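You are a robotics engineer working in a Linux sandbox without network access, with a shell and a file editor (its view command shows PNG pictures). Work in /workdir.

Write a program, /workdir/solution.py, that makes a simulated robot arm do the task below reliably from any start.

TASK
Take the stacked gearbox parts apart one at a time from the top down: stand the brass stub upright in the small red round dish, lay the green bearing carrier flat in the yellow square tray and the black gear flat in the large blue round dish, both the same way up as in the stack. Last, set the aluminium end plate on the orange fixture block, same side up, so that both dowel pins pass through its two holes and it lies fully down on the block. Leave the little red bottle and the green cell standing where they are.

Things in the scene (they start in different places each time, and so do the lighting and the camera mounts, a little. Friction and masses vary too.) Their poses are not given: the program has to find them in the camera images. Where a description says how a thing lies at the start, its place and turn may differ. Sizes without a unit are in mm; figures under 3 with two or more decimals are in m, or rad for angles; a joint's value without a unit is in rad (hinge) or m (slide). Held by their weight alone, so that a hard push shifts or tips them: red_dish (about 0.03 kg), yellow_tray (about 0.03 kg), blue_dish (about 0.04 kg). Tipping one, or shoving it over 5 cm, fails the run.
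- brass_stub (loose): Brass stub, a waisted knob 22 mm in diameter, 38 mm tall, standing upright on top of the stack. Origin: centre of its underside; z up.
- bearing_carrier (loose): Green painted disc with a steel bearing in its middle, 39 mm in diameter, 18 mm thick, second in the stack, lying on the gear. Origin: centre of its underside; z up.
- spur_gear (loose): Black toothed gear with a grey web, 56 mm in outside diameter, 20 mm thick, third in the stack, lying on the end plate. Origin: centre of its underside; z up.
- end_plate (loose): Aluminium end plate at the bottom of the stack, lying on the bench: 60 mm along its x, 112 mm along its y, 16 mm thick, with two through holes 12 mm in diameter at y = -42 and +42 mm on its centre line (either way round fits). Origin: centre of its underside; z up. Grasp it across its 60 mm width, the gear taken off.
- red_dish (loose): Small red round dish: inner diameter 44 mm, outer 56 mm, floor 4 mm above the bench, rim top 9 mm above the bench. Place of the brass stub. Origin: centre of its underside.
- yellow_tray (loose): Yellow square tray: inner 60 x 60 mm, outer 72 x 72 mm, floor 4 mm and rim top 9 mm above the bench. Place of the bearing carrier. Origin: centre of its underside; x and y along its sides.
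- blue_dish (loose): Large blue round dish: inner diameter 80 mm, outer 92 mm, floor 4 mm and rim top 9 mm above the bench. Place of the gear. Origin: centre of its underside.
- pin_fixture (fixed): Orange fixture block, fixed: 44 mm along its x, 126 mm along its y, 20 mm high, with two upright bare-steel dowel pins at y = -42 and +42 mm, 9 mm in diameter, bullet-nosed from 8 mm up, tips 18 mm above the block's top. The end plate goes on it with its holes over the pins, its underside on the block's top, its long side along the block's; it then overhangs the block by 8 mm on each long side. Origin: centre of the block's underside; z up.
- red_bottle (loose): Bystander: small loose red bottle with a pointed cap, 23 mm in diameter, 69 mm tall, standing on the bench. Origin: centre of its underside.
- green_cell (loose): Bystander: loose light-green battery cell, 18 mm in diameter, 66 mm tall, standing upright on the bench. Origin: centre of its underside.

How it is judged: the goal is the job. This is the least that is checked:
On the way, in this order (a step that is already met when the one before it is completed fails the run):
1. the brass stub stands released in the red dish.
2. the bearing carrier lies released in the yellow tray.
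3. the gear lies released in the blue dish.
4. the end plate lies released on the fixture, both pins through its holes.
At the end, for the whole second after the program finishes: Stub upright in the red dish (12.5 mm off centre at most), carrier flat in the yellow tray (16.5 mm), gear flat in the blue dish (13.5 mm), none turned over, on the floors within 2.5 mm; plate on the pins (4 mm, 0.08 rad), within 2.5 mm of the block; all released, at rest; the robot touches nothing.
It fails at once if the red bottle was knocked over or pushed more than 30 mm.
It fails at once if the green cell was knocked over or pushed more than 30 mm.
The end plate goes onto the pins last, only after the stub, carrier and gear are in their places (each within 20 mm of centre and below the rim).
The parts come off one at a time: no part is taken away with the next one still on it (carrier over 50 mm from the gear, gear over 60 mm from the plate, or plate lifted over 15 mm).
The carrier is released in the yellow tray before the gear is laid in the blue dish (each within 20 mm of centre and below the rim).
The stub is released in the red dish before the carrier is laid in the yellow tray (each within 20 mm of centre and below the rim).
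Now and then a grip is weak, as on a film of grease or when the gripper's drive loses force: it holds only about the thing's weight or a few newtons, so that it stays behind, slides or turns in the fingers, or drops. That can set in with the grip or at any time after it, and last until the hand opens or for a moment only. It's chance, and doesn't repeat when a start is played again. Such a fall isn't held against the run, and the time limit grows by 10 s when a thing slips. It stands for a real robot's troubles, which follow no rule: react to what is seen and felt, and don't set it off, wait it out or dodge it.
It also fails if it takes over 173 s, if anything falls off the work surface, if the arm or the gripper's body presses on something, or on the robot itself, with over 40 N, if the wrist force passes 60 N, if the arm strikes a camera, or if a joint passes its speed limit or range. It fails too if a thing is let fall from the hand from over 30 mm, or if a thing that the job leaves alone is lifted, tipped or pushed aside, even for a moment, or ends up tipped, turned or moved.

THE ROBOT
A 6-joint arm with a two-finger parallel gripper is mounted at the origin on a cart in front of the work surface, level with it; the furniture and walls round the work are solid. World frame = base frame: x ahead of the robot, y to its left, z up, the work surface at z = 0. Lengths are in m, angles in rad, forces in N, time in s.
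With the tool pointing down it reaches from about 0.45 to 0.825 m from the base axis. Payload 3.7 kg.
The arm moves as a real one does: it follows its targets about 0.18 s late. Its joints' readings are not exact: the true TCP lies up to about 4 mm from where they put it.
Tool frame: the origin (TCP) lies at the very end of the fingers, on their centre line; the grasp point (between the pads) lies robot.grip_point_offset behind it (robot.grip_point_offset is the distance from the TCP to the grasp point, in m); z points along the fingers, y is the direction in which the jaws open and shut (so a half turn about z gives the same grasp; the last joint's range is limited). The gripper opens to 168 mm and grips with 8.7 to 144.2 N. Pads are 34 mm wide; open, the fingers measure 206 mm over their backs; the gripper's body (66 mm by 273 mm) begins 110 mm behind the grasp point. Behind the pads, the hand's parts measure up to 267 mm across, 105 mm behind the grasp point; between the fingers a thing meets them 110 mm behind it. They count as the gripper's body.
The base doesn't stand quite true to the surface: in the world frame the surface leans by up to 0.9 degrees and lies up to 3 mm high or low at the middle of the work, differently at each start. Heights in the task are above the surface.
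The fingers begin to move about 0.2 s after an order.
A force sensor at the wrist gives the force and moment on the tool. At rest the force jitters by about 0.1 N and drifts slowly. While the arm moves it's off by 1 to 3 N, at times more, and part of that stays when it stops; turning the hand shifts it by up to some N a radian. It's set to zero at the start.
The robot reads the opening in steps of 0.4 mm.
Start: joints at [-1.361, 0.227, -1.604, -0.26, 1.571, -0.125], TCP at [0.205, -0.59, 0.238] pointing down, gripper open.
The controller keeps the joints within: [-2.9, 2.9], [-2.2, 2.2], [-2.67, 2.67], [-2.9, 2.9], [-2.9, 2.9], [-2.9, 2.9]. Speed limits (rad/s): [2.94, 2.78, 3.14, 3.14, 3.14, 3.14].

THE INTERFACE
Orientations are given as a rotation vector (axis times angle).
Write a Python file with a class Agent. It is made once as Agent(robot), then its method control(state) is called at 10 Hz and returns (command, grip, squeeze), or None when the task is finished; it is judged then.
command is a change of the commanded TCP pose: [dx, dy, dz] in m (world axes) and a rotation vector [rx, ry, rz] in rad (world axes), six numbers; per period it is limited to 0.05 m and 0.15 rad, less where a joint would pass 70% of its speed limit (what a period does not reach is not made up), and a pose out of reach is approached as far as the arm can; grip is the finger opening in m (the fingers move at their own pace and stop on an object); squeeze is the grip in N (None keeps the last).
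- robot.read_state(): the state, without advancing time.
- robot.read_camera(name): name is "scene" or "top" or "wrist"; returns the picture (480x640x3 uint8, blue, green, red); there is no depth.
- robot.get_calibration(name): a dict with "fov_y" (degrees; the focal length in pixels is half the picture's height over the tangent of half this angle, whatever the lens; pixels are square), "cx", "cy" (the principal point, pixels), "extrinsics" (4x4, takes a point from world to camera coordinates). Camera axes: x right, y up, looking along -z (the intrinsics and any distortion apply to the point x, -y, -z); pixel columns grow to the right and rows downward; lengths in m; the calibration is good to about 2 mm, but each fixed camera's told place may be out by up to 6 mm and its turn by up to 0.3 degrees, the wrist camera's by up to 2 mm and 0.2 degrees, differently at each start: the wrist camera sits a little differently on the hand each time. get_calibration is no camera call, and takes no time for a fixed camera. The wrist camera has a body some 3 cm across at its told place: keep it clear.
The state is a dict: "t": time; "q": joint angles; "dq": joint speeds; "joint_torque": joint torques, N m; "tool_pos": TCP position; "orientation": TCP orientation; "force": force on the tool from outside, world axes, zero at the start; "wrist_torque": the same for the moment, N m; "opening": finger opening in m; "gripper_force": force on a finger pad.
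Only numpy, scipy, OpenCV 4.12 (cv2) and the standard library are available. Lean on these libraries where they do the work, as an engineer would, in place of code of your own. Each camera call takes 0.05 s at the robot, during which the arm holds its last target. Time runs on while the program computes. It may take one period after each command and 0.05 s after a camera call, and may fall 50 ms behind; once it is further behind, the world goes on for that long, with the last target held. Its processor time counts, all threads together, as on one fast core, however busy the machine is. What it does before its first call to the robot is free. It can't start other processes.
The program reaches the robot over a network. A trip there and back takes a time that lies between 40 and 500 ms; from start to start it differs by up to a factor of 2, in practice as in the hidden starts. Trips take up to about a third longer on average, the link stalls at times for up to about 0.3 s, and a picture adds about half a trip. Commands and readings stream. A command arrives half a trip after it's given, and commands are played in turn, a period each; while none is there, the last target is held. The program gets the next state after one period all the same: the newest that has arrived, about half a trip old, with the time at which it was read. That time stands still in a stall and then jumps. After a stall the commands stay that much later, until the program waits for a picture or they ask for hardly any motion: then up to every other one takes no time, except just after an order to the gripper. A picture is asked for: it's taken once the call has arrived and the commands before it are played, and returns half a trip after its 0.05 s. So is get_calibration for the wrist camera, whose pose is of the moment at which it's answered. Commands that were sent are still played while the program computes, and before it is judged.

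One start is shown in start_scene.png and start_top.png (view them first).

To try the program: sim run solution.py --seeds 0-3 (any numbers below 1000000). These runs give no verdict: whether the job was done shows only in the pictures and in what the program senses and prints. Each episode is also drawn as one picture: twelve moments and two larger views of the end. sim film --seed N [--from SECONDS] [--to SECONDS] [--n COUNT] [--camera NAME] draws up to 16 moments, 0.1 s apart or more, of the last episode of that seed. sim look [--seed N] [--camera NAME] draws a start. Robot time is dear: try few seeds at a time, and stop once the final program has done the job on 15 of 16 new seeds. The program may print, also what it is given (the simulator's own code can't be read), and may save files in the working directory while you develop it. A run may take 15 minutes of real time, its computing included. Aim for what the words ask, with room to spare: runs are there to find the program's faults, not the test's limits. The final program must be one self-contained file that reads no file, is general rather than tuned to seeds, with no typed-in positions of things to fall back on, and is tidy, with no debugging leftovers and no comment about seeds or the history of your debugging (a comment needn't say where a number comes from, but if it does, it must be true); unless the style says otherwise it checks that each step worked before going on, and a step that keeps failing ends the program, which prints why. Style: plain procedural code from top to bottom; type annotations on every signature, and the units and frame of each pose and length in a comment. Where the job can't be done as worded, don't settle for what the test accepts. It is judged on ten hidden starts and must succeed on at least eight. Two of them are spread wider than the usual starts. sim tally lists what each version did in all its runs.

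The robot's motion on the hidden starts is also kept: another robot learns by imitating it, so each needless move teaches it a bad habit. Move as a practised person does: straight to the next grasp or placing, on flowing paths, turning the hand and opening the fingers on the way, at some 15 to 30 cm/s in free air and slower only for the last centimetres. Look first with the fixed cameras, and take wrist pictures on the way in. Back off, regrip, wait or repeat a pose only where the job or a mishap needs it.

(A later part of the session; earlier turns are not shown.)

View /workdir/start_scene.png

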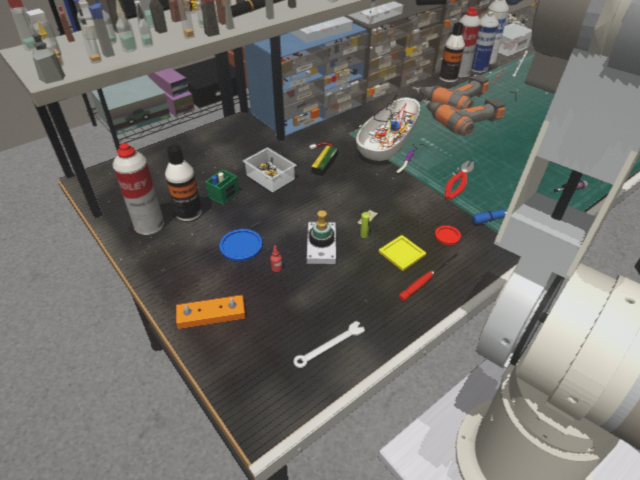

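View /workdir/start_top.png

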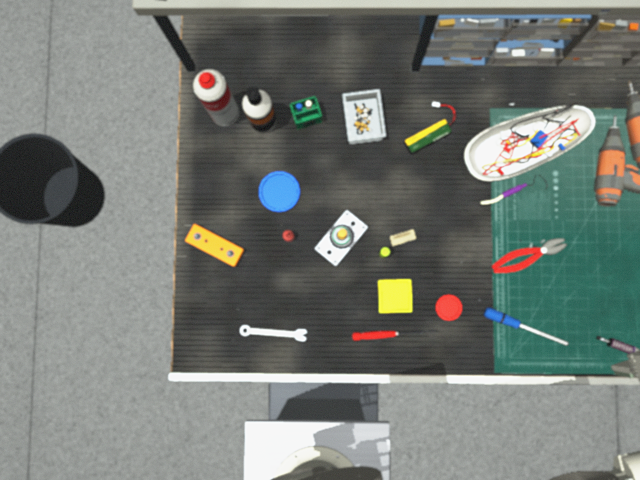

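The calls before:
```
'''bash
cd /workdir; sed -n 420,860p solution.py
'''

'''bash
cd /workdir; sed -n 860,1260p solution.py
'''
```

```text
    middles = [cv2.findNonZero(mask).mean(axis=(0, 1)) for mask in (patch, drawn)]
    return cv2.countNonZero(drawn & patch) / cv2.countNonZero(drawn | patch), middles[0] - middles[1]


def match_stub(view: View, patch: Array, ground: float) -> tuple[float, Array]:
    """The overlap and frame (m, world) of the stub, upright or lying on ground at that height (m,
    world), that best explains a patch of the picture."""
    shape = SHAPES["stub"]
    options = [(Rotation.identity(), shape.height / 2)]  # with the height (m) of the stub's middle
    options += [(Rotation.from_euler("ZY", [yaw, np.pi / 2]), 0.0105)
                for yaw in np.linspace(0, 2 * np.pi, 60, endpoint=False)]
    overlaps, frames = [], []
    for rotation, height in options:
        pixel = cv2.findNonZero(patch).mean(axis=(0, 1))
        for _ in range(2):
            middle = point_at_height(view, pixel, ground + height)
            frame = frame_of(middle - rotation.apply([0, 0, shape.height / 2]), rotation)
            overlap, miss = stub_overlap(view, patch, frame)
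            pixel = pixel + miss
        overlaps.append(overlap)
        frames.append(frame)
    return max(overlaps), frames[np.argmax(overlaps)]


# ---------------------------------------------------------------- what is known of the scene

MAPPED = list(FACES)  # the things whose poses are estimated together
STACK_LEVELS = {"stub": 0.054, "carrier": 0.036, "gear": 0.016}  # m above the plate's underside
FINGER_WIDTH = 0.036  # m, along the tool's x
FINGER_THICKNESS = 0.019  # m, along the tool's y
HAND_ROW = 352  # px: the hand fills the wrist picture from this row down


class Mishap(Exception):
    """A step didn't work, but can be tried again."""


class Lost(Mishap):
    """A part has to be searched for before it can be tried again."""


class Failure(Exception):
    """The job can't be finished."""


@dataclass
class Job:
    robot: Any
    state: dict[str, Any]
    target: Array = field(init=False)  # the commanded hand pose (m and rad, world)
    opening: float = 0.168  # m, as ordered
    squeeze: float = 10.0  # N, as ordered
    calibration: dict[str, Any] = field(init=False)  # of the wrist camera
    mount: Array = field(init=False)  # the wrist camera's frame into the tool frame, m
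    poses: Array = field(init=False)  # one pose (m and rad, world) for each of MAPPED
    covariance: Array = field(init=False)  # of those poses, flattened
    moved: dict[str, Array] = field(default_factory=dict)  # frames (m, world) of parts off the stack
    clutter: Array = field(init=False)  # points (m, world x and y) where other things lie
    span: float = field(init=False)  # m: the width between the jaws of the part being handled
    load: str | None = None  # the part in the hand
    load_frame: Array = field(init=False)  # its own frame into the tool frame, m


def hand_rotation(hand: Array) -> Rotation:
    """The tool's rotation in a hand pose (m and rad, world); with no pitch it points down."""
    return Rotation.from_euler("ZYX", [hand[3], hand[4], np.pi])


def tool_frame(job: Job) -> Array:
    """The tool's frame (m, world) as last reported."""
    return frame_of(job.state["tool_pos"], Rotation.from_rotvec(job.state["orientation"]))


def hand_pose(frame: Array) -> Array:
    """The hand pose (m and rad, world) of a tool frame, its roll left out."""
    return np.append(frame[:3, 3], Rotation.from_matrix(frame[:3, :3]).as_euler("ZYX")[:2])


def frame_for(job: Job, name: str) -> Array:
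    """The frame (m, world) at which a thing that isn't in the hand is believed to be."""
    if name in job.moved:
        return job.moved[name]
    if name in STACK_LEVELS:
        return flat_frame(job.poses[MAPPED.index("plate")] + [0, 0, STACK_LEVELS[name], 0])
    return flat_frame(job.poses[MAPPED.index(name)])


def bench_height(job: Job, place: Array) -> float:
    """The bench's height (m, world) at `place` (m, world x and y): a plane through the things."""
    design = np.column_stack([np.ones(len(MAPPED)), job.poses[:, :2] - place[:2]])
    return float(np.linalg.solve(design.T @ design + np.diag([0, 1e-3, 1e-3]), design.T @ job.poses[:, 2])[0])


def obstacles(job: Job, ignored: tuple[str | None, ...]) -> Array:
    """Points (m, world) that cover the tops of all things but the ignored ones."""
    points = []
    for name, shape in SHAPES.items():
        if name not in ignored:
            rim = outline(shape.size, 0.004)[0]
            face = np.vstack([rim, rim[::3] / 2, [[0.0, 0.0]]])
            body = transform(frame_for(job, name), np.vstack(
                [np.column_stack([face, np.full(len(face), z)]) for z in (shape.height, 0.0)]))
            body = body if tilt_of(frame_for(job, name)) > 0.1 else body[:len(face)]
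            points.append(np.column_stack([body[:, :2], np.full(len(body), body[:, 2].max())]))
    return np.vstack(points)


def survey(job: Job) -> None:
    """Finds everything in the top camera's picture, before the arm moves."""
    calibration = job.robot.get_calibration("top")
    view = make_view(job.robot.read_camera("top"), calibration, camera_frame(calibration))
    job.poses = np.zeros((len(MAPPED), 4))
    for pose, name in zip(job.poses, MAPPED):
        pose[:], quality = find_from_above(view, name)
        if quality < 0.3:
            raise Failure(f"the {name} isn't to be seen from above")
        pose[:] = flat_pose(fit_edges(view, EDGES[name][:1], flat_frame(pose), 0, 0.0005).frame)
    cluttered = cv2.erode(colour_map(view, "not bench", 0.015), np.ones((2, 2))) > 0.5
    for pose, name in zip(job.poses, MAPPED):
        cluttered &= gap_to(SHAPES[name].size, pose[3], MAP_XY - pose[:2]) > 0.012
    job.clutter = MAP_XY[cluttered]

    # Most of the error is shared (the camera's told pose, the bench's height and lean), so a close
    # look at one thing corrects the others too. The columns are x, y, z and yaw.
    places = job.poses[:, :2] - job.poses[:, :2].mean(axis=0)
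    own = np.diag([4.0 if name in ("bottle", "cell") else 1.0 for name in MAPPED])
    job.covariance = (np.kron(np.ones_like(own), np.diag([0.007, 0.007, 0.004, 0.005]) ** 2)
                      + np.kron(places @ places.T, np.diag([0.006, 0.006, 0.012, 0.0]) ** 2)
                      + np.kron(own, np.diag([0.0007, 0.0007, 0.0005, 0.008]) ** 2))

    job.calibration = job.robot.get_calibration("wrist")
    job.state = job.robot.read_state()
    job.mount = np.linalg.inv(tool_frame(job)) @ camera_frame(job.calibration)
    job.target = hand_pose(tool_frame(job)) * [1, 1, 1, 1, 0]


def loosen(job: Job, name: str, shift: float, turn: float) -> None:
    """Allows the next picture to correct a mapped thing by a further `shift` (m) and `turn` (rad)."""
    indices = 4 * MAPPED.index(name) + np.arange(4)
    job.covariance[indices, indices] += np.array([shift, shift, 0.0, turn]) ** 2


def update_map(job: Job, view: View, name: str, aimed: bool) -> bool:
    """Corrects the map by a thing's edges in a wrist picture (a Kalman update), and returns whether
    they were found. A thing that the picture was aimed at may be half hidden or have been pushed."""
    index = MAPPED.index(name)
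    block = slice(4 * index, 4 * index + 4)
    pose, spread = job.poses[index], job.covariance[block, block]
    reach = 0.005 + 2 * np.sqrt(spread[0, 0] + spread[1, 1])  # m
    fit = fit_edges(view, EDGES[name], flat_frame(pose), reach)
    if aimed and fit.support < 0.6:
        turns = np.linspace(-0.3, 0.3, 7) if len(SHAPES[name].size) == 2 else [0.0]
        guesses = [flat_frame(pose + [0, 0, 0, turn]) for turn in turns]
        fit = refit(view, EDGES[name], best_start(view, EDGES[name], guesses, 0.03), 0.003)
    if fit.support < (0.6 if aimed else 0.85) or fit.seen < (0.08 if aimed else 0.6):
        return False
    distance = np.linalg.norm(pose[:3] - job.state["tool_pos"])  # m: the arm's errors grow with it
    noise = 1.5 * fit.covariance + np.diag([1, 1, 2, 30]) * (0.0002 + 0.006 * distance) ** 2
    surprise = flat_pose(fit.frame) - pose
    surprise[3] = nearest_turn(surprise[3], 0.0)
    if surprise @ np.linalg.solve(spread + noise, surprise) > 25:
        if not aimed:
            return False
        loosen(job, name, 0.01, 0.1)
    gain = job.covariance[:, block] @ np.linalg.inv(job.covariance[block, block] + noise)
    job.poses += (gain @ surprise).reshape(-1, 4)
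    job.covariance -= gain @ job.covariance[block]
    return True


def update_surroundings(job: Job, view: View, done: str) -> None:
    """Corrects the map by the things that show well in a wrist picture, but for one already done."""
    for name in MAPPED:
        column, row = project(view, frame_for(job, name)[:3, 3])
        in_view = 40 < column < view.image.shape[1] - 40 and 20 < row < HAND_ROW - 20
        if in_view and name not in (done, job.load, *job.moved):
            update_map(job, view, name, False)


def rest_height(job: Job, part: str, place: Array) -> float:
    """The height (m, world) on which a round part would rest flat at `place` (m, world x and y)."""
    points = place[:2] + np.vstack([[0.0, 0.0], 0.7 * outline(SHAPES[part].size, 0.01)[0]])
    heights = [bench_height(job, place)]
    for name in {"red dish", "tray", "blue dish", "fixture", "plate", "gear", "carrier"} - {part}:
        pose = flat_pose(frame_for(job, name))
        gaps = gap_to(SHAPES[name].size, pose[3], points - pose[:2])
        if name in ("red dish", "tray", "blue dish") and gaps.max() < -RIM_WIDTH:
            heights.append(pose[2] + DISH_FLOOR)
        elif gaps.min() < 0:
            heights.append(pose[2] + (BLOCK_TOP if name == "fixture" else SHAPES[name].height))
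    return max(heights)


def find_stub(job: Job, view: View) -> Array | None:
    """The frame (m, world) of the stub, upright or lying, wherever it is in a wrist picture."""
    for name in ("tray", "fixture"):  # their colours are close to that of brass
        hide(view, transform(frame_for(job, name), corners(SHAPES[name])))
    mask = (colour_mask(view.image, "brass") * (view.hidden == 0)).astype(np.uint8)
    mask = cv2.morphologyEx(mask, cv2.MORPH_CLOSE, np.ones((3, 3)))
    count, labels, stats, middles = cv2.connectedComponentsWithStats(mask)
    best_overlap, best_frame = 0.62, None
    for label in range(1, count):
        for level in (0.054, 0.036, 0.016, 0.0):  # m above the bench: a line of sight meets these in turn
            ground = bench_height(job, job.target) + level
            place = point_at_height(view, middles[label], ground + 0.014)
            if rest_height(job, "stub", place) > ground - 0.005:
                break
        area = stats[label, cv2.CC_STAT_AREA] * (np.linalg.norm(place - view.frame[:3, 3]) / view.focal) ** 2
        if 250e-6 < area < 1200e-6:  # m^2
            patch = (labels == label).astype(np.uint8)
            overlap, frame = match_stub(view, patch, rest_height(job, "stub", place))
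            if overlap > best_overlap:
                best_overlap, best_frame = overlap, frame
    return best_frame


def find_part(job: Job, view: View, part: str, reach: float) -> Array | None:
    """The frame (m, world) of a part that may have fallen up to `reach` (m) from where it is
    believed to be; None if it isn't seen, or a flat part isn't seen top up."""
    if part == "stub":
        return find_stub(job, view)
    pose = flat_pose(frame_for(job, part))
    bench = bench_height(job, pose)
    turns = np.arange(-7, 8) * 0.08 if part == "plate" else [0.0]
    guesses = [flat_frame(np.array([*pose[:2], bench + level, pose[3] + turn]))
               for level, turn in product((0.004, 0.026), turns)]
    start = best_start(view, EDGES[part], guesses, min(reach, 0.11) if part == "plate" else reach)
    fit = refit(view, EDGES[part], start, 0.003)
    flat = part != "plate" and fit.support > 0.85
    if not flat:  # it may lean on something
        fit = refit(view, EDGES[part], start, 0.3)
    if fit.support < 0.6 or fit.seen < 0.4:
        return None
    if not flat:
        return fit.frame
    # A disc's size tells its distance only roughly, so it's put on the ground along the line of sight.
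    sight = view.frame[:3, 3] - fit.frame[:3, 3]
    rises = np.arange(-6, 7) * 0.001  # m
    places = fit.frame[:3, 3] + np.outer(rises, sight / sight[2])
    misfits = np.abs([rest_height(job, part, place) - place[2] for place in places])
    return flat_frame(np.append(places[np.argmin(misfits)], 0.0)) if misfits.min() < 0.001 else fit.frame


# ---------------------------------------------------------------- moving

PERIOD = 0.1  # s
CRUISE_SPEED = 0.28  # m/s
LIFT_SPEED = 0.20  # m/s
TURN_SPEED = 1.1  # rad/s
SIDE_MARGIN = 0.016  # m: kept beside things on the way
TOP_MARGIN = 0.012  # m: kept above them
LEAST_HEIGHT = 0.030  # m above the bench: clears the hand tools that lie about
BODY_SIZE = np.array([0.066, 0.273])  # m, along the tool's x and y
ARM_REACH = 0.825  # m from the base axis: tall clutter may stand beyond it
OVERHANG_HEIGHT = 0.11  # m, world: the least TCP height on the way while the body is out there
CONTACT_FORCE = 4.0  # N


def step_to(job: Job, hand: Array) -> Command:
    """The command that takes the target to a hand pose (m and rad, world) in one period."""
    turn = (hand_rotation(hand) * hand_rotation(job.target).inv()).as_rotvec()
    step = np.concatenate([hand[:3] - job.target[:3], turn])
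    job.target = hand.copy()
    return step, job.opening, job.squeeze


def hold(job: Job, periods: int) -> Steps:
    """Stays where it is."""
    for _ in range(periods):
        yield step_to(job, job.target)


def progress(duration: float, ease: int = 4) -> Array:
    """The share of a move done after each period: as much as `duration` (s) at full speed, with a
    smooth start and stop of `ease` periods each."""
    whole, rest = divmod(max(duration / PERIOD, 1.0), 1)
    speeds = np.convolve(np.append(np.ones(int(whole)), rest), np.hanning(ease + 2)[1:-1])
    return np.cumsum(speeds) / speeds.sum()


def delayed(shares: Array, delay: int, length: int) -> Array:
    """`shares` begun `delay` periods late and continued to `length` periods."""
    return np.concatenate([np.zeros(delay), shares, np.ones(length)])[:length]


def load_is_gone(job: Job) -> bool:
    """Whether the fingers have closed past the width of the part that they should hold."""
    return job.load is not None and job.state["opening"] < job.span - 0.005


def follow(job: Job, path: Array) -> Steps:
    """Plays a path of hand poses (m and rad, world), one a period; brakes if the load is lost."""
    for hand in path:
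        step = hand - job.target
        yield step_to(job, hand)
        if load_is_gone(job):
            lost_at = job.state["tool_pos"]
            step[2] = max(step[2], lost_at[2] - hand[2], 0.0)  # the shut fingers mustn't come down on it
            for share in (0.7, 0.4, 0.15):
                yield step_to(job, job.target + share * step)
            lose_load(job, lost_at)


def lose_load(job: Job, lost_at: Array) -> None:
    """Notes that the load left the hand with the TCP at `lost_at` (m, world)."""
    part, job.load = job.load, None
    job.opening = job.span + 0.004
    if np.linalg.norm(lost_at[:2] - frame_for(job, part)[:2, 3]) < 0.05:
        raise Mishap(f"the {part} stayed behind")
    job.moved[part] = flat_frame(np.array([*lost_at[:2], bench_height(job, lost_at),
                                           flat_pose(tool_frame(job))[3]]))
    raise Lost(f"the {part} fell from the fingers")


def twist_of(hand: Array) -> float:
    """A hand pose's yaw (rad) from the direction in which the arm points: the last joint's turn."""
    return hand[3] - np.arctan2(hand[1], hand[0])


def body_reach(hand: Array) -> float:
    """How far (m) from the base axis the gripper's body reaches at a hand pose (m and rad, world)."""
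    return np.linalg.norm(hand[:2]) + np.abs([np.cos(twist_of(hand)), np.sin(twist_of(hand))]) @ BODY_SIZE / 2


def safe_heights(job: Job, route: Array, opening: float) -> Array:
    """The least TCP height (m, world) at each hand pose (m and rad, world) of a route, with that
    opening (m)."""
    yaws, pitches = route[:, None, 3], route[:, None, 4]
    travelled = np.linalg.norm(route[:, :2] - route[0, :2], axis=1)
    floor = bench_height(job, route[len(route) // 2]) + np.minimum(LEAST_HEIGHT, 0.01 + travelled)
    if np.abs(pitches).max() > 0.3:  # a pitched hand sweeps wide, so it passes over everything
        floor += SHAPES["bottle"].height - 0.01
    floor = np.where([body_reach(hand) > ARM_REACH for hand in route], np.maximum(floor, OVERHANG_HEIGHT), floor)

    def heights_for(size: tuple[float, ...], ahead: float, points: Array, tops: Array) -> Array:
        """The TCP heights (m, world) at which a body of that size (m), `ahead` (m) along the tool's
        x and with those corner points (m, tool frame), clears `tops` (m, world)."""
        middles = route[:, None, :2] + ahead * np.stack([np.cos(yaws), np.sin(yaws)], axis=-1)
        near = gap_to(size, yaws, tops[:, :2] - middles) < SIDE_MARGIN
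        below = np.max(points[:, 0] * np.sin(pitches) + points[:, 2] * np.cos(pitches), axis=1)
        return np.maximum(np.where(near, tops[:, 2] + TOP_MARGIN, -1).max(axis=1), floor) + below

    others = obstacles(job, (job.load,))
    fingers = (FINGER_WIDTH, opening + 2 * FINGER_THICKNESS)
    tips = np.array([[-0.5, 0, 0], [0.5, 0, 0]]) * FINGER_WIDTH
    if job.load is None:
        return heights_for(fingers, 0.0, tips, others)
    # The fingers rise clear of where the load was before they move aside, in case it stays behind.
    left_behind = obstacles(job, tuple(set(SHAPES) - {job.load})) - [0, 0, TOP_MARGIN - 0.004]
    load = transform(job.load_frame, corners(SHAPES[job.load]))
    size = tuple(np.ptp(load, axis=0)[:len(SHAPES[job.load].size)])
    return np.maximum(heights_for(fingers, 0.0, tips, np.vstack([others, left_behind])),
                      heights_for(size, load[:, 0].mean(), load, others))


def bowed_route(start: Array, goal: Array, bow: float, shares: Array) -> Array:
    """Hand poses (m and rad, world) at those shares of the way, bowed `bow` (m) to one side."""
    route = start + shares[:, None] * (goal - start)
    side = (goal - start)[[1, 0]] * [1, -1]
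    route[:, :2] += bow * np.sin(np.pi * shares)[:, None] * side / (np.linalg.norm(side) + 1e-9)
    return route


def choose_bow(job: Job, goal: Array, opening: float) -> tuple[float, float]:
    """The bow and length (m) of a short, low route within reach to a hand pose (m and rad, world)."""
    ends = np.linalg.norm([job.target[:2], goal[:2]], axis=1)  # m from the base axis
    options = []
    for bow in np.linalg.norm(goal[:2] - job.target[:2]) * np.array([0, 1, -1, 2, -2, 3, -3]) / 12:
        route = bowed_route(job.target, goal, bow, np.linspace(0, 1, 25))
        radii = np.linalg.norm(route[:, :2], axis=1)
        overreach = max(min(0.46, *ends) - radii.min(), radii.max() - max(0.68, *ends), 0.0)
        length = np.linalg.norm(np.diff(route[:, :2], axis=0), axis=1).sum()
        climb = max(safe_heights(job, route, opening).max(), job.target[2], goal[2])
        options.append((length + 1.5 * climb + 20 * overreach, bow, length))
    return min(options)[1:]


def travel(job: Job, goal: Array, opening: float) -> Steps:
    """Goes to a hand pose (m and rad, world), or as far above it as its neighbours need, in one
    arc: rising, crossing and sinking overlap as far as is safe. Sets the opening (m) on the way."""
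    start = job.target.copy()
    widest = job.span if job.load else max(opening, min(job.opening, 0.126))
    bow, length = choose_bow(job, goal, widest)
    crossing = progress(max(length / CRUISE_SPEED, np.abs(goal - start)[3:].max() / TURN_SPEED), 5)
    grid = np.linspace(0, 1, 60)
    needed = safe_heights(job, bowed_route(start, goal, bow, grid), widest)
    end = max(goal[2], needed[-1])
    peak = max(needed.max(), start[2], end)
    rising = progress((peak - start[2]) / LIFT_SPEED)
    sinking = progress(max((peak - end) / LIFT_SPEED, min((peak - end) / 0.06, PERIOD * len(crossing) / 2)))

    def timed(wait: int, linger: int) -> tuple[Array, Array]:
        """Shares of the way and heights (m, world), crossing after `wait` periods and ending the
        descent `linger` periods after the crossing."""
        count = max(wait + len(crossing) + linger, len(rising), len(sinking))
        heights = (start[2] + (peak - start[2]) * delayed(rising, 0, count)
                   - (peak - end) * delayed(sinking, count - len(sinking), count))
        return delayed(crossing, wait, count), heights

    for wait, linger in sorted(product(range(len(rising) + 1), range(len(sinking) + 1)), key=sum):
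        shares, heights = timed(wait, linger)
        aside = shares * (length + 0.06 * np.abs(goal - start)[3:].sum())  # m that a finger has moved
        clear = heights >= np.interp(shares, grid, needed) - 0.003
        if np.all(clear | (aside < 0.0015)):
            break
    path = bowed_route(start, goal, bow, shares)
    path[:, 2] = heights
    yield from follow(job, path[:np.argmax(clear)])
    job.opening = opening
    yield from follow(job, path[np.argmax(clear):])


def lower(job: Job, goal: Array, level_above: float, until_contact: bool) -> Steps:
    """Goes down to a hand pose (m and rad, world), in line with it from `level_above` (m) over it.
    With `until_contact` it creeps the last millimetres, and a little past the goal, until it
    touches. Returns whether it touched anything."""
    start, rest_force = job.target.copy(), job.state["force"][2]
    shift = max(np.linalg.norm((goal - start)[:2]) / 0.08, np.abs(goal - start)[3:].max() / 0.6)  # s
    floor, creep_from = goal[2] + (np.array([-0.003, 0.003]) if until_contact else np.zeros(2))  # m, world
    braking = 0.11 if until_contact else 0.15  # m/s^2
    speed = 0.0  # m/s, downward
    for share in delayed(progress(shift, 3), 0, 100):
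        height, reported = job.target[2], job.state["tool_pos"][2]
        if share > 0.999 and height < floor + 1e-6 and (not until_contact or reported < floor + 0.0012):
            break
        lowest = floor if share > 0.9 else min(height, goal[2] + level_above)
        if until_contact:  # the readings come late, so the target mustn't run far ahead of them
            lowest = max(lowest, min(height, goal[2], reported - 0.002))
        way = max(height - max(lowest, creep_from), 0.0)  # m left to brake in
        speed = min(speed + 0.03, 0.15, 0.008 + np.sqrt(2 * braking * way), (height - lowest) / PERIOD)
        hand = start + share * (goal - start)
        hand[2] = height - speed * PERIOD
        yield from follow(job, hand[None])
        slow = job.state["tool_pos"][2] < goal[2] + 0.006
        if job.state["force"][2] - rest_force > CONTACT_FORCE * (1 if slow else 2):
            return True
    return False


def look(job: Job, settle: int = 3) -> Steps:
    """Lets the arm come to rest and returns the wrist camera's view."""
```

```text
    """Lets the arm come to rest and returns the wrist camera's view."""
    yield from follow(job, np.tile(job.target, (settle, 1)))
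    image = job.robot.read_camera("wrist")
    job.state = job.robot.read_state()
    tool = tool_frame(job)
    if load_is_gone(job):
        lose_load(job, tool[:3, 3])
    missed = hand_pose(tool) - job.target
    missed[3] = nearest_turn(missed[3], 0.0, 2 * np.pi)
    cut_short = np.linalg.norm(missed[:3]) > 0.003 or abs(missed[3]) > 0.02
    job.target = job.target + missed * (1 if cut_short else np.eye(5)[2])  # a height offset stays
    view = make_view(image, job.calibration, tool @ job.mount)
    view.hidden[HAND_ROW:] = 1
    for side in (1, -1):
        faces = side * (job.state["opening"] / 2 + np.array([0.0, FINGER_THICKNESS]))
        hide(view, transform(tool, np.array(list(product((-0.016, 0.016), faces, (0.0, -0.11))))))
    return view


# ---------------------------------------------------------------- the job

PLACES = {"stub": "red dish", "carrier": "tray", "gear": "blue dish", "plate": "fixture"}
# m: the fingertips' height above the part's underside. It keeps them clear of the rims and bench.
TIP_HEIGHTS = {"stub": 0.016, "carrier": 0.010, "gear": 0.010, "plate": 0.005}
# m: how far off the middle of its place a part may be and still count as well placed.
TOLERANCES = {"stub": 0.010, "carrier": 0.0105, "gear": 0.011, "plate": 0.003}
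SQUEEZE = 12.0  # N: ample for these weights; the arm is stiff, so a part must slide if it lands hard
RIGHTING_PITCH = np.pi / 4  # rad: a fallen stub is taken at this pitch and stood up at the opposite
ATTEMPTS = 6


def seat_pose(job: Job, part: str) -> Array:
    """The pose (m and rad, world) that a part has in its place."""
    return flat_pose(frame_for(job, PLACES[part])) + [0, 0, BLOCK_TOP if part == "plate" else DISH_FLOOR, 0]


def is_seated(job: Job, part: str, frame: Array) -> bool:
    """Whether a part at `frame` (m, world) is properly in its place. On a rim, or caught on a pin's
    nose, it would be off the middle, tilted or higher."""
    offset = flat_pose(frame) - seat_pose(job, part)
    if part == "plate" and (abs(nearest_turn(offset[3], 0.0)) > 0.04 or tilt_of(frame) > 0.08):
        return False
    return bool(np.linalg.norm(offset[:2]) < TOLERANCES[part] and offset[2] < 0.006 and tilt_of(frame) < 0.25)


def finger_gaps(tops: Array, hand: Array, opening: float) -> Array:
    """The sideways gaps (m) between the points `tops` (m, world) and the fingers, at a hand pose (m
    and rad, world) and that opening (m). Pitched fingers lean over the taller points."""
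    lean = np.clip(tops[:, 2] - hand[2] + 0.01, 0, None) * np.tan(hand[4])  # m, along the yaw
    heading = np.array([np.cos(hand[3]), np.sin(hand[3])])
    offsets = tops[:, :2] - hand[:2]
    offsets -= np.clip(offsets @ heading, np.minimum(lean, 0), np.maximum(lean, 0))[:, None] * heading
    return gap_to((FINGER_WIDTH, opening + 2 * FINGER_THICKNESS), hand[3], offsets)


def finger_room(tops: Array, hand: Array, opening: float) -> float:
    """The least of finger_gaps (m) among the points (m, world) that reach up to the fingers, at a
    hand pose (m and rad, world) and that opening (m)."""
    lowest = hand[2] - FINGER_WIDTH / 2 * abs(np.sin(hand[4]))
    return float(finger_gaps(tops[tops[:, 2] > lowest - 0.0025], hand, opening).min(initial=0.1))


def awkwardness(tops: Array, before: Array, hand: Array, opening: float) -> float:
    """The cost of a hand pose (m and rad, world) reached from `before`: turning the wrist, little
    room round the fingers at that opening (m), and the wide gripper body reaching beyond the work."""
    twist, room = twist_of(hand), finger_room(tops, hand, opening)
    turning = 0.7 * abs(twist - twist_of(before)) + 0.3 * abs(hand[3] - before[3])  # rad
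    return (turning + 0.2 * twist ** 2 + 20 * max(abs(twist) - 2.2, 0)
            + 60 * max(body_reach(hand) - 0.79, 0) + 40 * max(0.022 - room, 0) + 600 * np.clip(0.008 - room, 0, 0.02))


def hand_over(point: Array, yaw: float, pitch: float, in_tool: Array) -> Array:
    """The hand pose (m and rad, world) of that yaw and pitch (rad) which has `point` (m, world) at
    `in_tool` (m, tool frame)."""
    hand = np.array([*point[:3], yaw, pitch])
    hand[:3] -= hand_rotation(hand).apply(in_tool)
    return hand


def yaw_choices(job: Job, point: Array, axis: float | None) -> Array:
    """The hand's possible yaws (rad) at `point` (m, world): along `axis` (rad) if there is one."""
    bearing = np.arctan2(point[1], point[0])
    if axis is not None:
        return nearest_turn(axis, bearing) + np.array([-np.pi, 0.0, np.pi])
    return bearing + twist_of(job.target) + np.arange(-15, 16) * np.pi / 24


def plan_release(job: Job, part: str, grasp: Array, in_tool: Array, pitch: float = 0.0) -> tuple[float, Array]:
    """The cost and hand pose (m and rad, world) for setting down, at that pitch (rad), a part that
    was taken at the hand pose `grasp` and has its origin at `in_tool` (m, tool frame)."""
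    tops, seat = obstacles(job, (part, PLACES[part])), seat_pose(job, part)
    if part == "stub" and pitch != 0:  # the wrist can lean far only to the arm's sides
        yaws = np.arctan2(seat[1], seat[0]) + np.outer([-1, 1], np.pi / 2 + np.linspace(-0.4, 0.4, 5)).ravel()
    else:
        yaws = yaw_choices(job, seat, seat[3] if part == "plate" else None)
    hands = [hand_over(seat, yaw, pitch, in_tool) for yaw in yaws]
    costs = [awkwardness(tops, grasp, hand, SHAPES[part].size[-1] + 0.006) for hand in hands]
    return min(costs), hands[np.argmin(costs)]


def span_of(part: str, frame: Array, yaw: float) -> float:
    """The width (m) between the jaws of a part at `frame` (m, world), for a hand of that yaw (rad)."""
    lengthwise = abs(nearest_turn(yaw - flat_pose(frame)[3], 0.0)) > np.pi / 4
    return SHAPES[part].size[0 if lengthwise else -1]


def clutter_cost(job: Job, hand: Array, opening: float) -> float:
    """The cost of having other things near the fingers at a hand pose (m and rad, world) and that
    opening (m)."""
    gaps = gap_to((FINGER_WIDTH, opening + 2 * FINGER_THICKNESS), hand[3], job.clutter - hand[:2])
    return min(1.0 * np.sum(gaps < 0.01), 30.0)


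def plan_grasp(job: Job, part: str, frame: Array) -> Array:
    """The hand pose (m and rad, world) for grasping a part at `frame` (m, world). The plate is taken
    off its middle if a finger would otherwise lack room, here or at the fixture, and by its ends if
    it has fallen against something."""
    tops, fallen = obstacles(job, (part,)), part in job.moved
    point, tips = frame[:3, 3], TIP_HEIGHTS[part]
    highest = transform(frame, np.array([0, 0, SHAPES[part].height]))[2] - 0.003  # m, world: of the tips
    if part == "plate":
        axis = flat_pose(frame)[3]
        options = list(product(yaw_choices(job, point, axis), np.arange(-6, 7) * 0.005))
        options += list(product(yaw_choices(job, point, axis + np.pi / 2), [-0.01, 0.0, 0.01] * fallen))
    elif is_lying(frame):
        point, tips, highest = transform(frame, np.array([0, 0, 0.016])), -0.006, highest + 0.003
        options = list(product(yaw_choices(job, point, heading_of(frame)), [0.0]))
    else:
        options = list(product(yaw_choices(job, point, None), [0.0]))
    costs, hands = [], []
    for yaw, ahead in options:  # rad, and m from the pads' middle to the part's along the tool's x
        span, in_tool = span_of(part, frame, yaw), np.array([ahead, 0.0, tips])
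        pitch, roll = np.arcsin(Rotation.from_euler("z", -yaw).apply(frame[:3, 2])[:2]) * (not is_lying(frame))
        pitch = np.clip(pitch, -0.5, 0.5) if part == "plate" and abs(pitch) > 0.08 else 0.0
        hand = hand_over(point, yaw, pitch, in_tool)
        cost = awkwardness(tops, job.target, hand, span + 0.012) + 15 * abs(roll) + 60 * abs(ahead) + 10 * ahead
        if fallen:
            cost += clutter_cost(job, hand, span + 0.012)
        if span > SHAPES[part].size[-1]:
            cost += 20
        elif part == "plate":
            cost += plan_release(job, part, hand, in_tool)[0]
        beneath = tops[finger_gaps(tops, hand, span + 0.006) < 0, 2].max(initial=-1.0)  # m, world
        raised = max(beneath + 0.003 - hand[2], 0.0)  # m: to keep off what the part lies against
        if hand[2] + raised < highest:
            hands.append(hand + [0, 0, raised, 0, 0])
            costs.append(cost + 1500 * raised)
    if not hands:
        raise Failure(f"there is no room for the fingers round the {part}")
    return hands[np.argmin(costs)]


def is_lying(frame: Array) -> bool:
    """Whether a part at `frame` (m, world) is on its side."""
    return tilt_of(frame) > 1.2


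def heading_of(frame: Array) -> float:
    """The direction (rad, world) from foot to knob of a stub that lies at `frame` (m, world)."""
    return float(np.arctan2(frame[1, 2], frame[0, 2]))


def plan_righting(job: Job, frame: Array) -> Array | None:
    """The pitched hand pose (m and rad, world) for taking a stub that lies at `frame` (m, world) by
    its knob; None if it doesn't lie on the open bench and across the arm's direction."""
    knob = transform(frame, np.array([0, 0, 0.0345]))
    bearing = np.arctan2(knob[1], knob[0])
    yaw = nearest_turn(heading_of(frame), bearing)
    side = np.sign(np.cos(yaw - heading_of(frame)))
    hand = hand_over(knob, yaw, side * RIGHTING_PITCH, np.array([side * 0.012, 0.0, -0.005]))
    roomy = finger_room(obstacles(job, ("stub",)), hand, 0.036) > 0.01
    return hand if roomy and abs(twist_of(hand)) > np.pi / 2 - 0.45 and 0.45 < np.hypot(*knob[:2]) < 0.68 else None


def opening_for(job: Job, part: str, hand: Array, wish: float) -> float:
    """The opening (m) round a part at a hand pose (m and rad, world): `wish` (m) free on either
    side, or less where a neighbour is close."""
    room = finger_room(obstacles(job, (part,)), hand, job.span)
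    return job.span + 2 * float(np.clip(0.4 * room, 0.002, wish))


def update_scene(job: Job, view: View) -> bool:
    """Corrects the map by a picture taken with an empty hand; returns whether that found the plate
    on the bench near by."""
    near = np.linalg.norm(frame_for(job, "plate")[:2, 3] - job.target[:2]) < 0.09
    found = near and "plate" not in job.moved and update_map(job, view, "plate", True)
    update_surroundings(job, view, "plate")
    return found


def locate(job: Job, view: View, part: str) -> Array:
    """The frame (m, world) of a part that the hand hovers over."""
    if update_scene(job, view) and part == "plate":
        return frame_for(job, part)
    if part in STACK_LEVELS and part not in job.moved:
        fit = fit_edges(view, EDGES[part], frame_for(job, part), 0.012, 0.0005)
        if fit.support > 0.7 and fit.seen > 0.3:
            return fit.frame
    frame = find_part(job, view, part, 0.04)
    if frame is None:
        raise Lost(f"the {part} isn't where it was")
    return frame


def grip(job: Job, part: str, frame: Array) -> Steps:
    """Closes the fingers on a part at `frame` (m, world), and checks the width and force."""
    ordered = job.state["t"]
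    middle = transform(frame, np.array([0, 0, SHAPES[part].height / 2]))  # m, world
    job.opening, job.squeeze = 0.0, SQUEEZE + 200 * np.linalg.norm(middle[:2] - job.target[:2])
    loosen(job, "plate", 0.001, 0.01)  # closing may nudge the stack
    closed = 0  # periods for which the fingers have been at the part's width or past it
    while job.state["gripper_force"] < 0.8 * job.squeeze and closed < 5 and job.state["t"] < ordered + 3:
        yield from hold(job, 1)
        closed += job.state["opening"] < job.span + 0.001
    if abs(job.state["opening"] - job.span) > 0.0045 or job.state["gripper_force"] < 0.8 * job.squeeze:
        message = (f"the grip on the {part} is {job.state['opening'] * 1000:.0f} mm wide"
                   f" and {job.state['gripper_force']:.0f} N strong")
        job.opening = opening_for(job, part, job.target, 0.007)
        yield from hold(job, 4)
        raise Mishap(message)
    held = np.linalg.inv(tool_frame(job)) @ frame
    job.load = part
    turn = np.pi / 2 if job.span > SHAPES[part].size[-1] else 0.0  # rad: the jaws square the part up
    job.load_frame = held if is_lying(frame) else frame_of(held[:3, 3], Rotation.from_euler("ZX", [turn, np.pi]))
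    job.load_frame[1, 3] = 0.0  # the jaws have centred it


def pick(job: Job, part: str) -> Steps:
    """Goes to a part, looks at it on the way in, and grips it."""
    frame = frame_for(job, part)
    grasp = plan_grasp(job, part, frame)
    job.span = span_of(part, frame, grasp[3])
    rise = SHAPES[part].height - TIP_HEIGHTS[part]  # m: the part's top above the fingertips
    first_look = job.covariance[0, 0] > 0.004 ** 2
    hover = grasp * [1, 1, 1, 1, 0] + [0, 0, rise + (0.045 if first_look else 0.030), 0, 0]
    wish = 0.012 if part == "stub" else 0.008  # m free on either side
    yield from travel(job, hover, opening_for(job, part, grasp, wish))

    view = yield from look(job)
    frame = locate(job, view, part)
    grasp = plan_righting(job, frame) if is_lying(frame) else None
    grasp = plan_grasp(job, part, frame) if grasp is None else grasp
    if part != "plate" or part in job.moved:
        job.moved[part] = frame
    job.span = span_of(part, frame, grasp[3])
    opening = opening_for(job, part, grasp, wish)
    if np.linalg.norm((grasp - job.target)[:2]) > 0.025 or np.abs(grasp - job.target)[3:].max() > 0.3:
        yield from travel(job, grasp + [0, 0, rise + 0.025, 0, 0], opening)
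        yield from hold(job, 2)
    job.opening = opening
    if (yield from lower(job, grasp, rise + 0.008, False)):
        raise Lost(f"the fingers met something on the way to the {part}")
    yield from grip(job, part, frame)


def measure_load(job: Job, view: View) -> None:
    """Finds how the part sits in the fingers, and hides it in the view."""
    tool, edges = tool_frame(job), EDGES[job.load]
    guess = tool @ job.load_frame
    fit = fit_edges(view, edges, guess, 0.008, 0.01 if job.load == "plate" else 0.0005)
    if job.load == "plate" and (fit.support < 0.6 or abs(fit.frame[2, 3] - guess[2, 3]) > 0.003):
        # It has slid or turned about the jaws' axis.
        turned = [tool @ frame_of(np.array([0, 0, slide]), Rotation.from_euler("y", turn)) @ job.load_frame
                  for slide, turn in product((0.0, 0.006), np.arange(-8, 9) * 0.06)]
        fit = refit(view, edges, best_start(view, edges, turned, 0.012), 0.05)
    if fit.support > 0.55 and fit.seen > 0.15:
        job.load_frame = np.linalg.inv(tool) @ fit.frame
    hide(view, transform(tool @ job.load_frame, corners(SHAPES[job.load])), 3)


def levelling_pitch(job: Job) -> float:
    """The hand's pitch (rad) at which the load is upright; 0 if it nearly is so anyway."""
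    pitch = float(np.arctan2(-job.load_frame[0, 2], -job.load_frame[2, 2]))
    return float(np.clip(pitch, -0.85, 0.85)) if abs(pitch) > 0.06 else 0.0


def set_down(job: Job, release: Array, level_above: float) -> Steps:
    """Lowers the load at a hand pose (m and rad, world), in line from `level_above` (m) over it,
    until it touches, and opens the fingers."""
    part = job.load
    yield from lower(job, release, level_above, True)
    job.moved[part] = frame_of(release[:3], hand_rotation(release)) @ job.load_frame
    job.load, job.opening = None, opening_for(job, part, release, 0.007)


def place(job: Job, part: str) -> Steps:
    """Carries the part to its place, looks on the way in, sets it down, and checks the result."""
    hover = plan_release(job, part, job.target, job.load_frame[:3, 3], levelling_pitch(job))[1]
    hover[2] += 0.036
    if part == "plate":  # a little short, so that the block's end shows beyond the plate's
        hover[:2] -= 0.004 * np.array([np.cos(hover[3]), np.sin(hover[3])])
    yield from travel(job, hover, 0.0)
    view = yield from look(job, 4 if part == "plate" else 3)
    measure_load(job, view)
    loosen(job, PLACES[part], 0.002, 0.0)  # this picture shows the load too, so it counts most
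    if not update_map(job, view, PLACES[part], True):
        print(f"The {PLACES[part]} doesn't show from close by; going by the earlier pictures.")
    update_surroundings(job, view, PLACES[part])

    seat, yaw = seat_pose(job, part), job.target[3]
    if part == "plate":
        yaw += nearest_turn(seat[3] - flat_pose(tool_frame(job) @ job.load_frame)[3], 0.0)
    release = hand_over(seat, yaw, levelling_pitch(job), job.load_frame[:3, 3])
    yield from set_down(job, release, 0.024 if part == "plate" else 0.012)

    view = yield from look(job, 4)
    fit = fit_edges(view, EDGES[part], flat_frame(flat_pose(job.moved[part])), 0.006, 0.004)
    if fit.support < 0.6 or not is_seated(job, part, fit.frame):
        raise Lost(f"the {part} isn't seen to lie properly on the {PLACES[part]}")
    job.moved[part] = fit.frame


def lay_aside(job: Job) -> Steps:
    """Lays the load, which can't be placed as it is held, on a free part of the bench, with the jaws
    along the arm's direction. From there it can be taken the right way."""
    tops = obstacles(job, (job.load,))
    taken = np.vstack([tops[:, :2], job.clutter])  # m, world
    hang = transform(job.load_frame, corners(SHAPES[job.load]))[:, 2].max()  # m below the fingertips
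    lean = np.round(job.load_frame[0, 2]) * RIGHTING_PITCH  # rad: the pitch of the next grasp
    costs, hands = [], []
    for radius, bearing in product(np.arange(0.49, 0.64, 0.02), np.arange(-0.4, 0.41, 0.04)):
        spot = radius * np.array([np.cos(bearing), np.sin(bearing)])
        free = min(np.linalg.norm(taken - spot, axis=1).min(), 0.08)  # m
        for side in (1, -1):
            hand = np.array([*spot, bench_height(job, spot) + hang, bearing + side * np.pi / 2, 0.0])
            room = min(finger_room(tops, hand + [0, 0, 0, 0, lean], job.span + 0.014), 0.03)
            hands.append(hand)
            costs.append(3 * np.linalg.norm(spot - job.target[:2]) + 0.1 * abs(hand[3] - job.target[3])
                         - 100 * (free + room))
    release = hands[np.argmin(costs)]
    yield from travel(job, release + [0, 0, 0.03, 0, 0], 0.0)
    yield from hold(job, 2)
    yield from set_down(job, release, 0.012)
    yield from hold(job, 4)


def search(job: Job, part: str) -> Steps:
    """Rises over where a part went astray, with the fingers out of the way, and finds it."""
    place_lost = frame_for(job, part)[:2, 3]
    for height, reach in ((0.14, 0.14), (0.30, 0.22)):  # m above the bench, m to search
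        yaw = np.arctan2(place_lost[1], place_lost[0]) + twist_of(job.target)
        yield from travel(job, np.array([*place_lost, bench_height(job, place_lost) + height, yaw, 0.0]), 0.126)
        view = yield from look(job)
        update_scene(job, view)
        frame = find_part(job, view, part, reach)
        if frame is not None:
            job.moved[part] = frame
            return
    raise Failure(f"the {part} isn't to be seen, or lies on its edge or upside down")


def move_part(job: Job, part: str) -> Steps:
    """Brings one part to its place, starting again after a mishap."""
    for _ in range(ATTEMPTS):
        try:
            yield from pick(job, part)
            if abs(job.load_frame[2, 2]) < 0.4 or job.span > SHAPES[part].size[-1]:  # on its side or by its ends
                yield from lay_aside(job)
                continue
            yield from place(job, part)
            return
        except Mishap as mishap:
            print(f"At {job.state['t']:.1f} s {mishap}.")
            lost = isinstance(mishap, Lost)
        if lost:
            yield from search(job, part)
            if is_seated(job, part, frame_for(job, part)):
                return
    raise Failure(f"the {part} isn't in its place after {ATTEMPTS} attempts")


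def run(job: Job) -> Steps:
    """The whole job."""
    try:
        survey(job)
        for part in PLACES:
            yield from move_part(job, part)
        clear = max(seat_pose(job, "plate")[2] + 0.07 - job.target[2], 0.0)  # m still to rise
        yield from travel(job, job.target + [0, 0, clear, 0, 0], job.opening)
        print("Done: all four parts are in their places.")
    except Failure as failure:
        print(f"Stopped: {failure}.")


class Agent:
    """Plays the job's steps, one command a period."""

    def __init__(self, robot: Any) -> None:
        self.job = Job(robot, {})
        self.steps = run(self.job)

    def control(self, state: dict[str, Any]) -> Command | None:
        self.job.state = state
        return next(self.steps, None)
```

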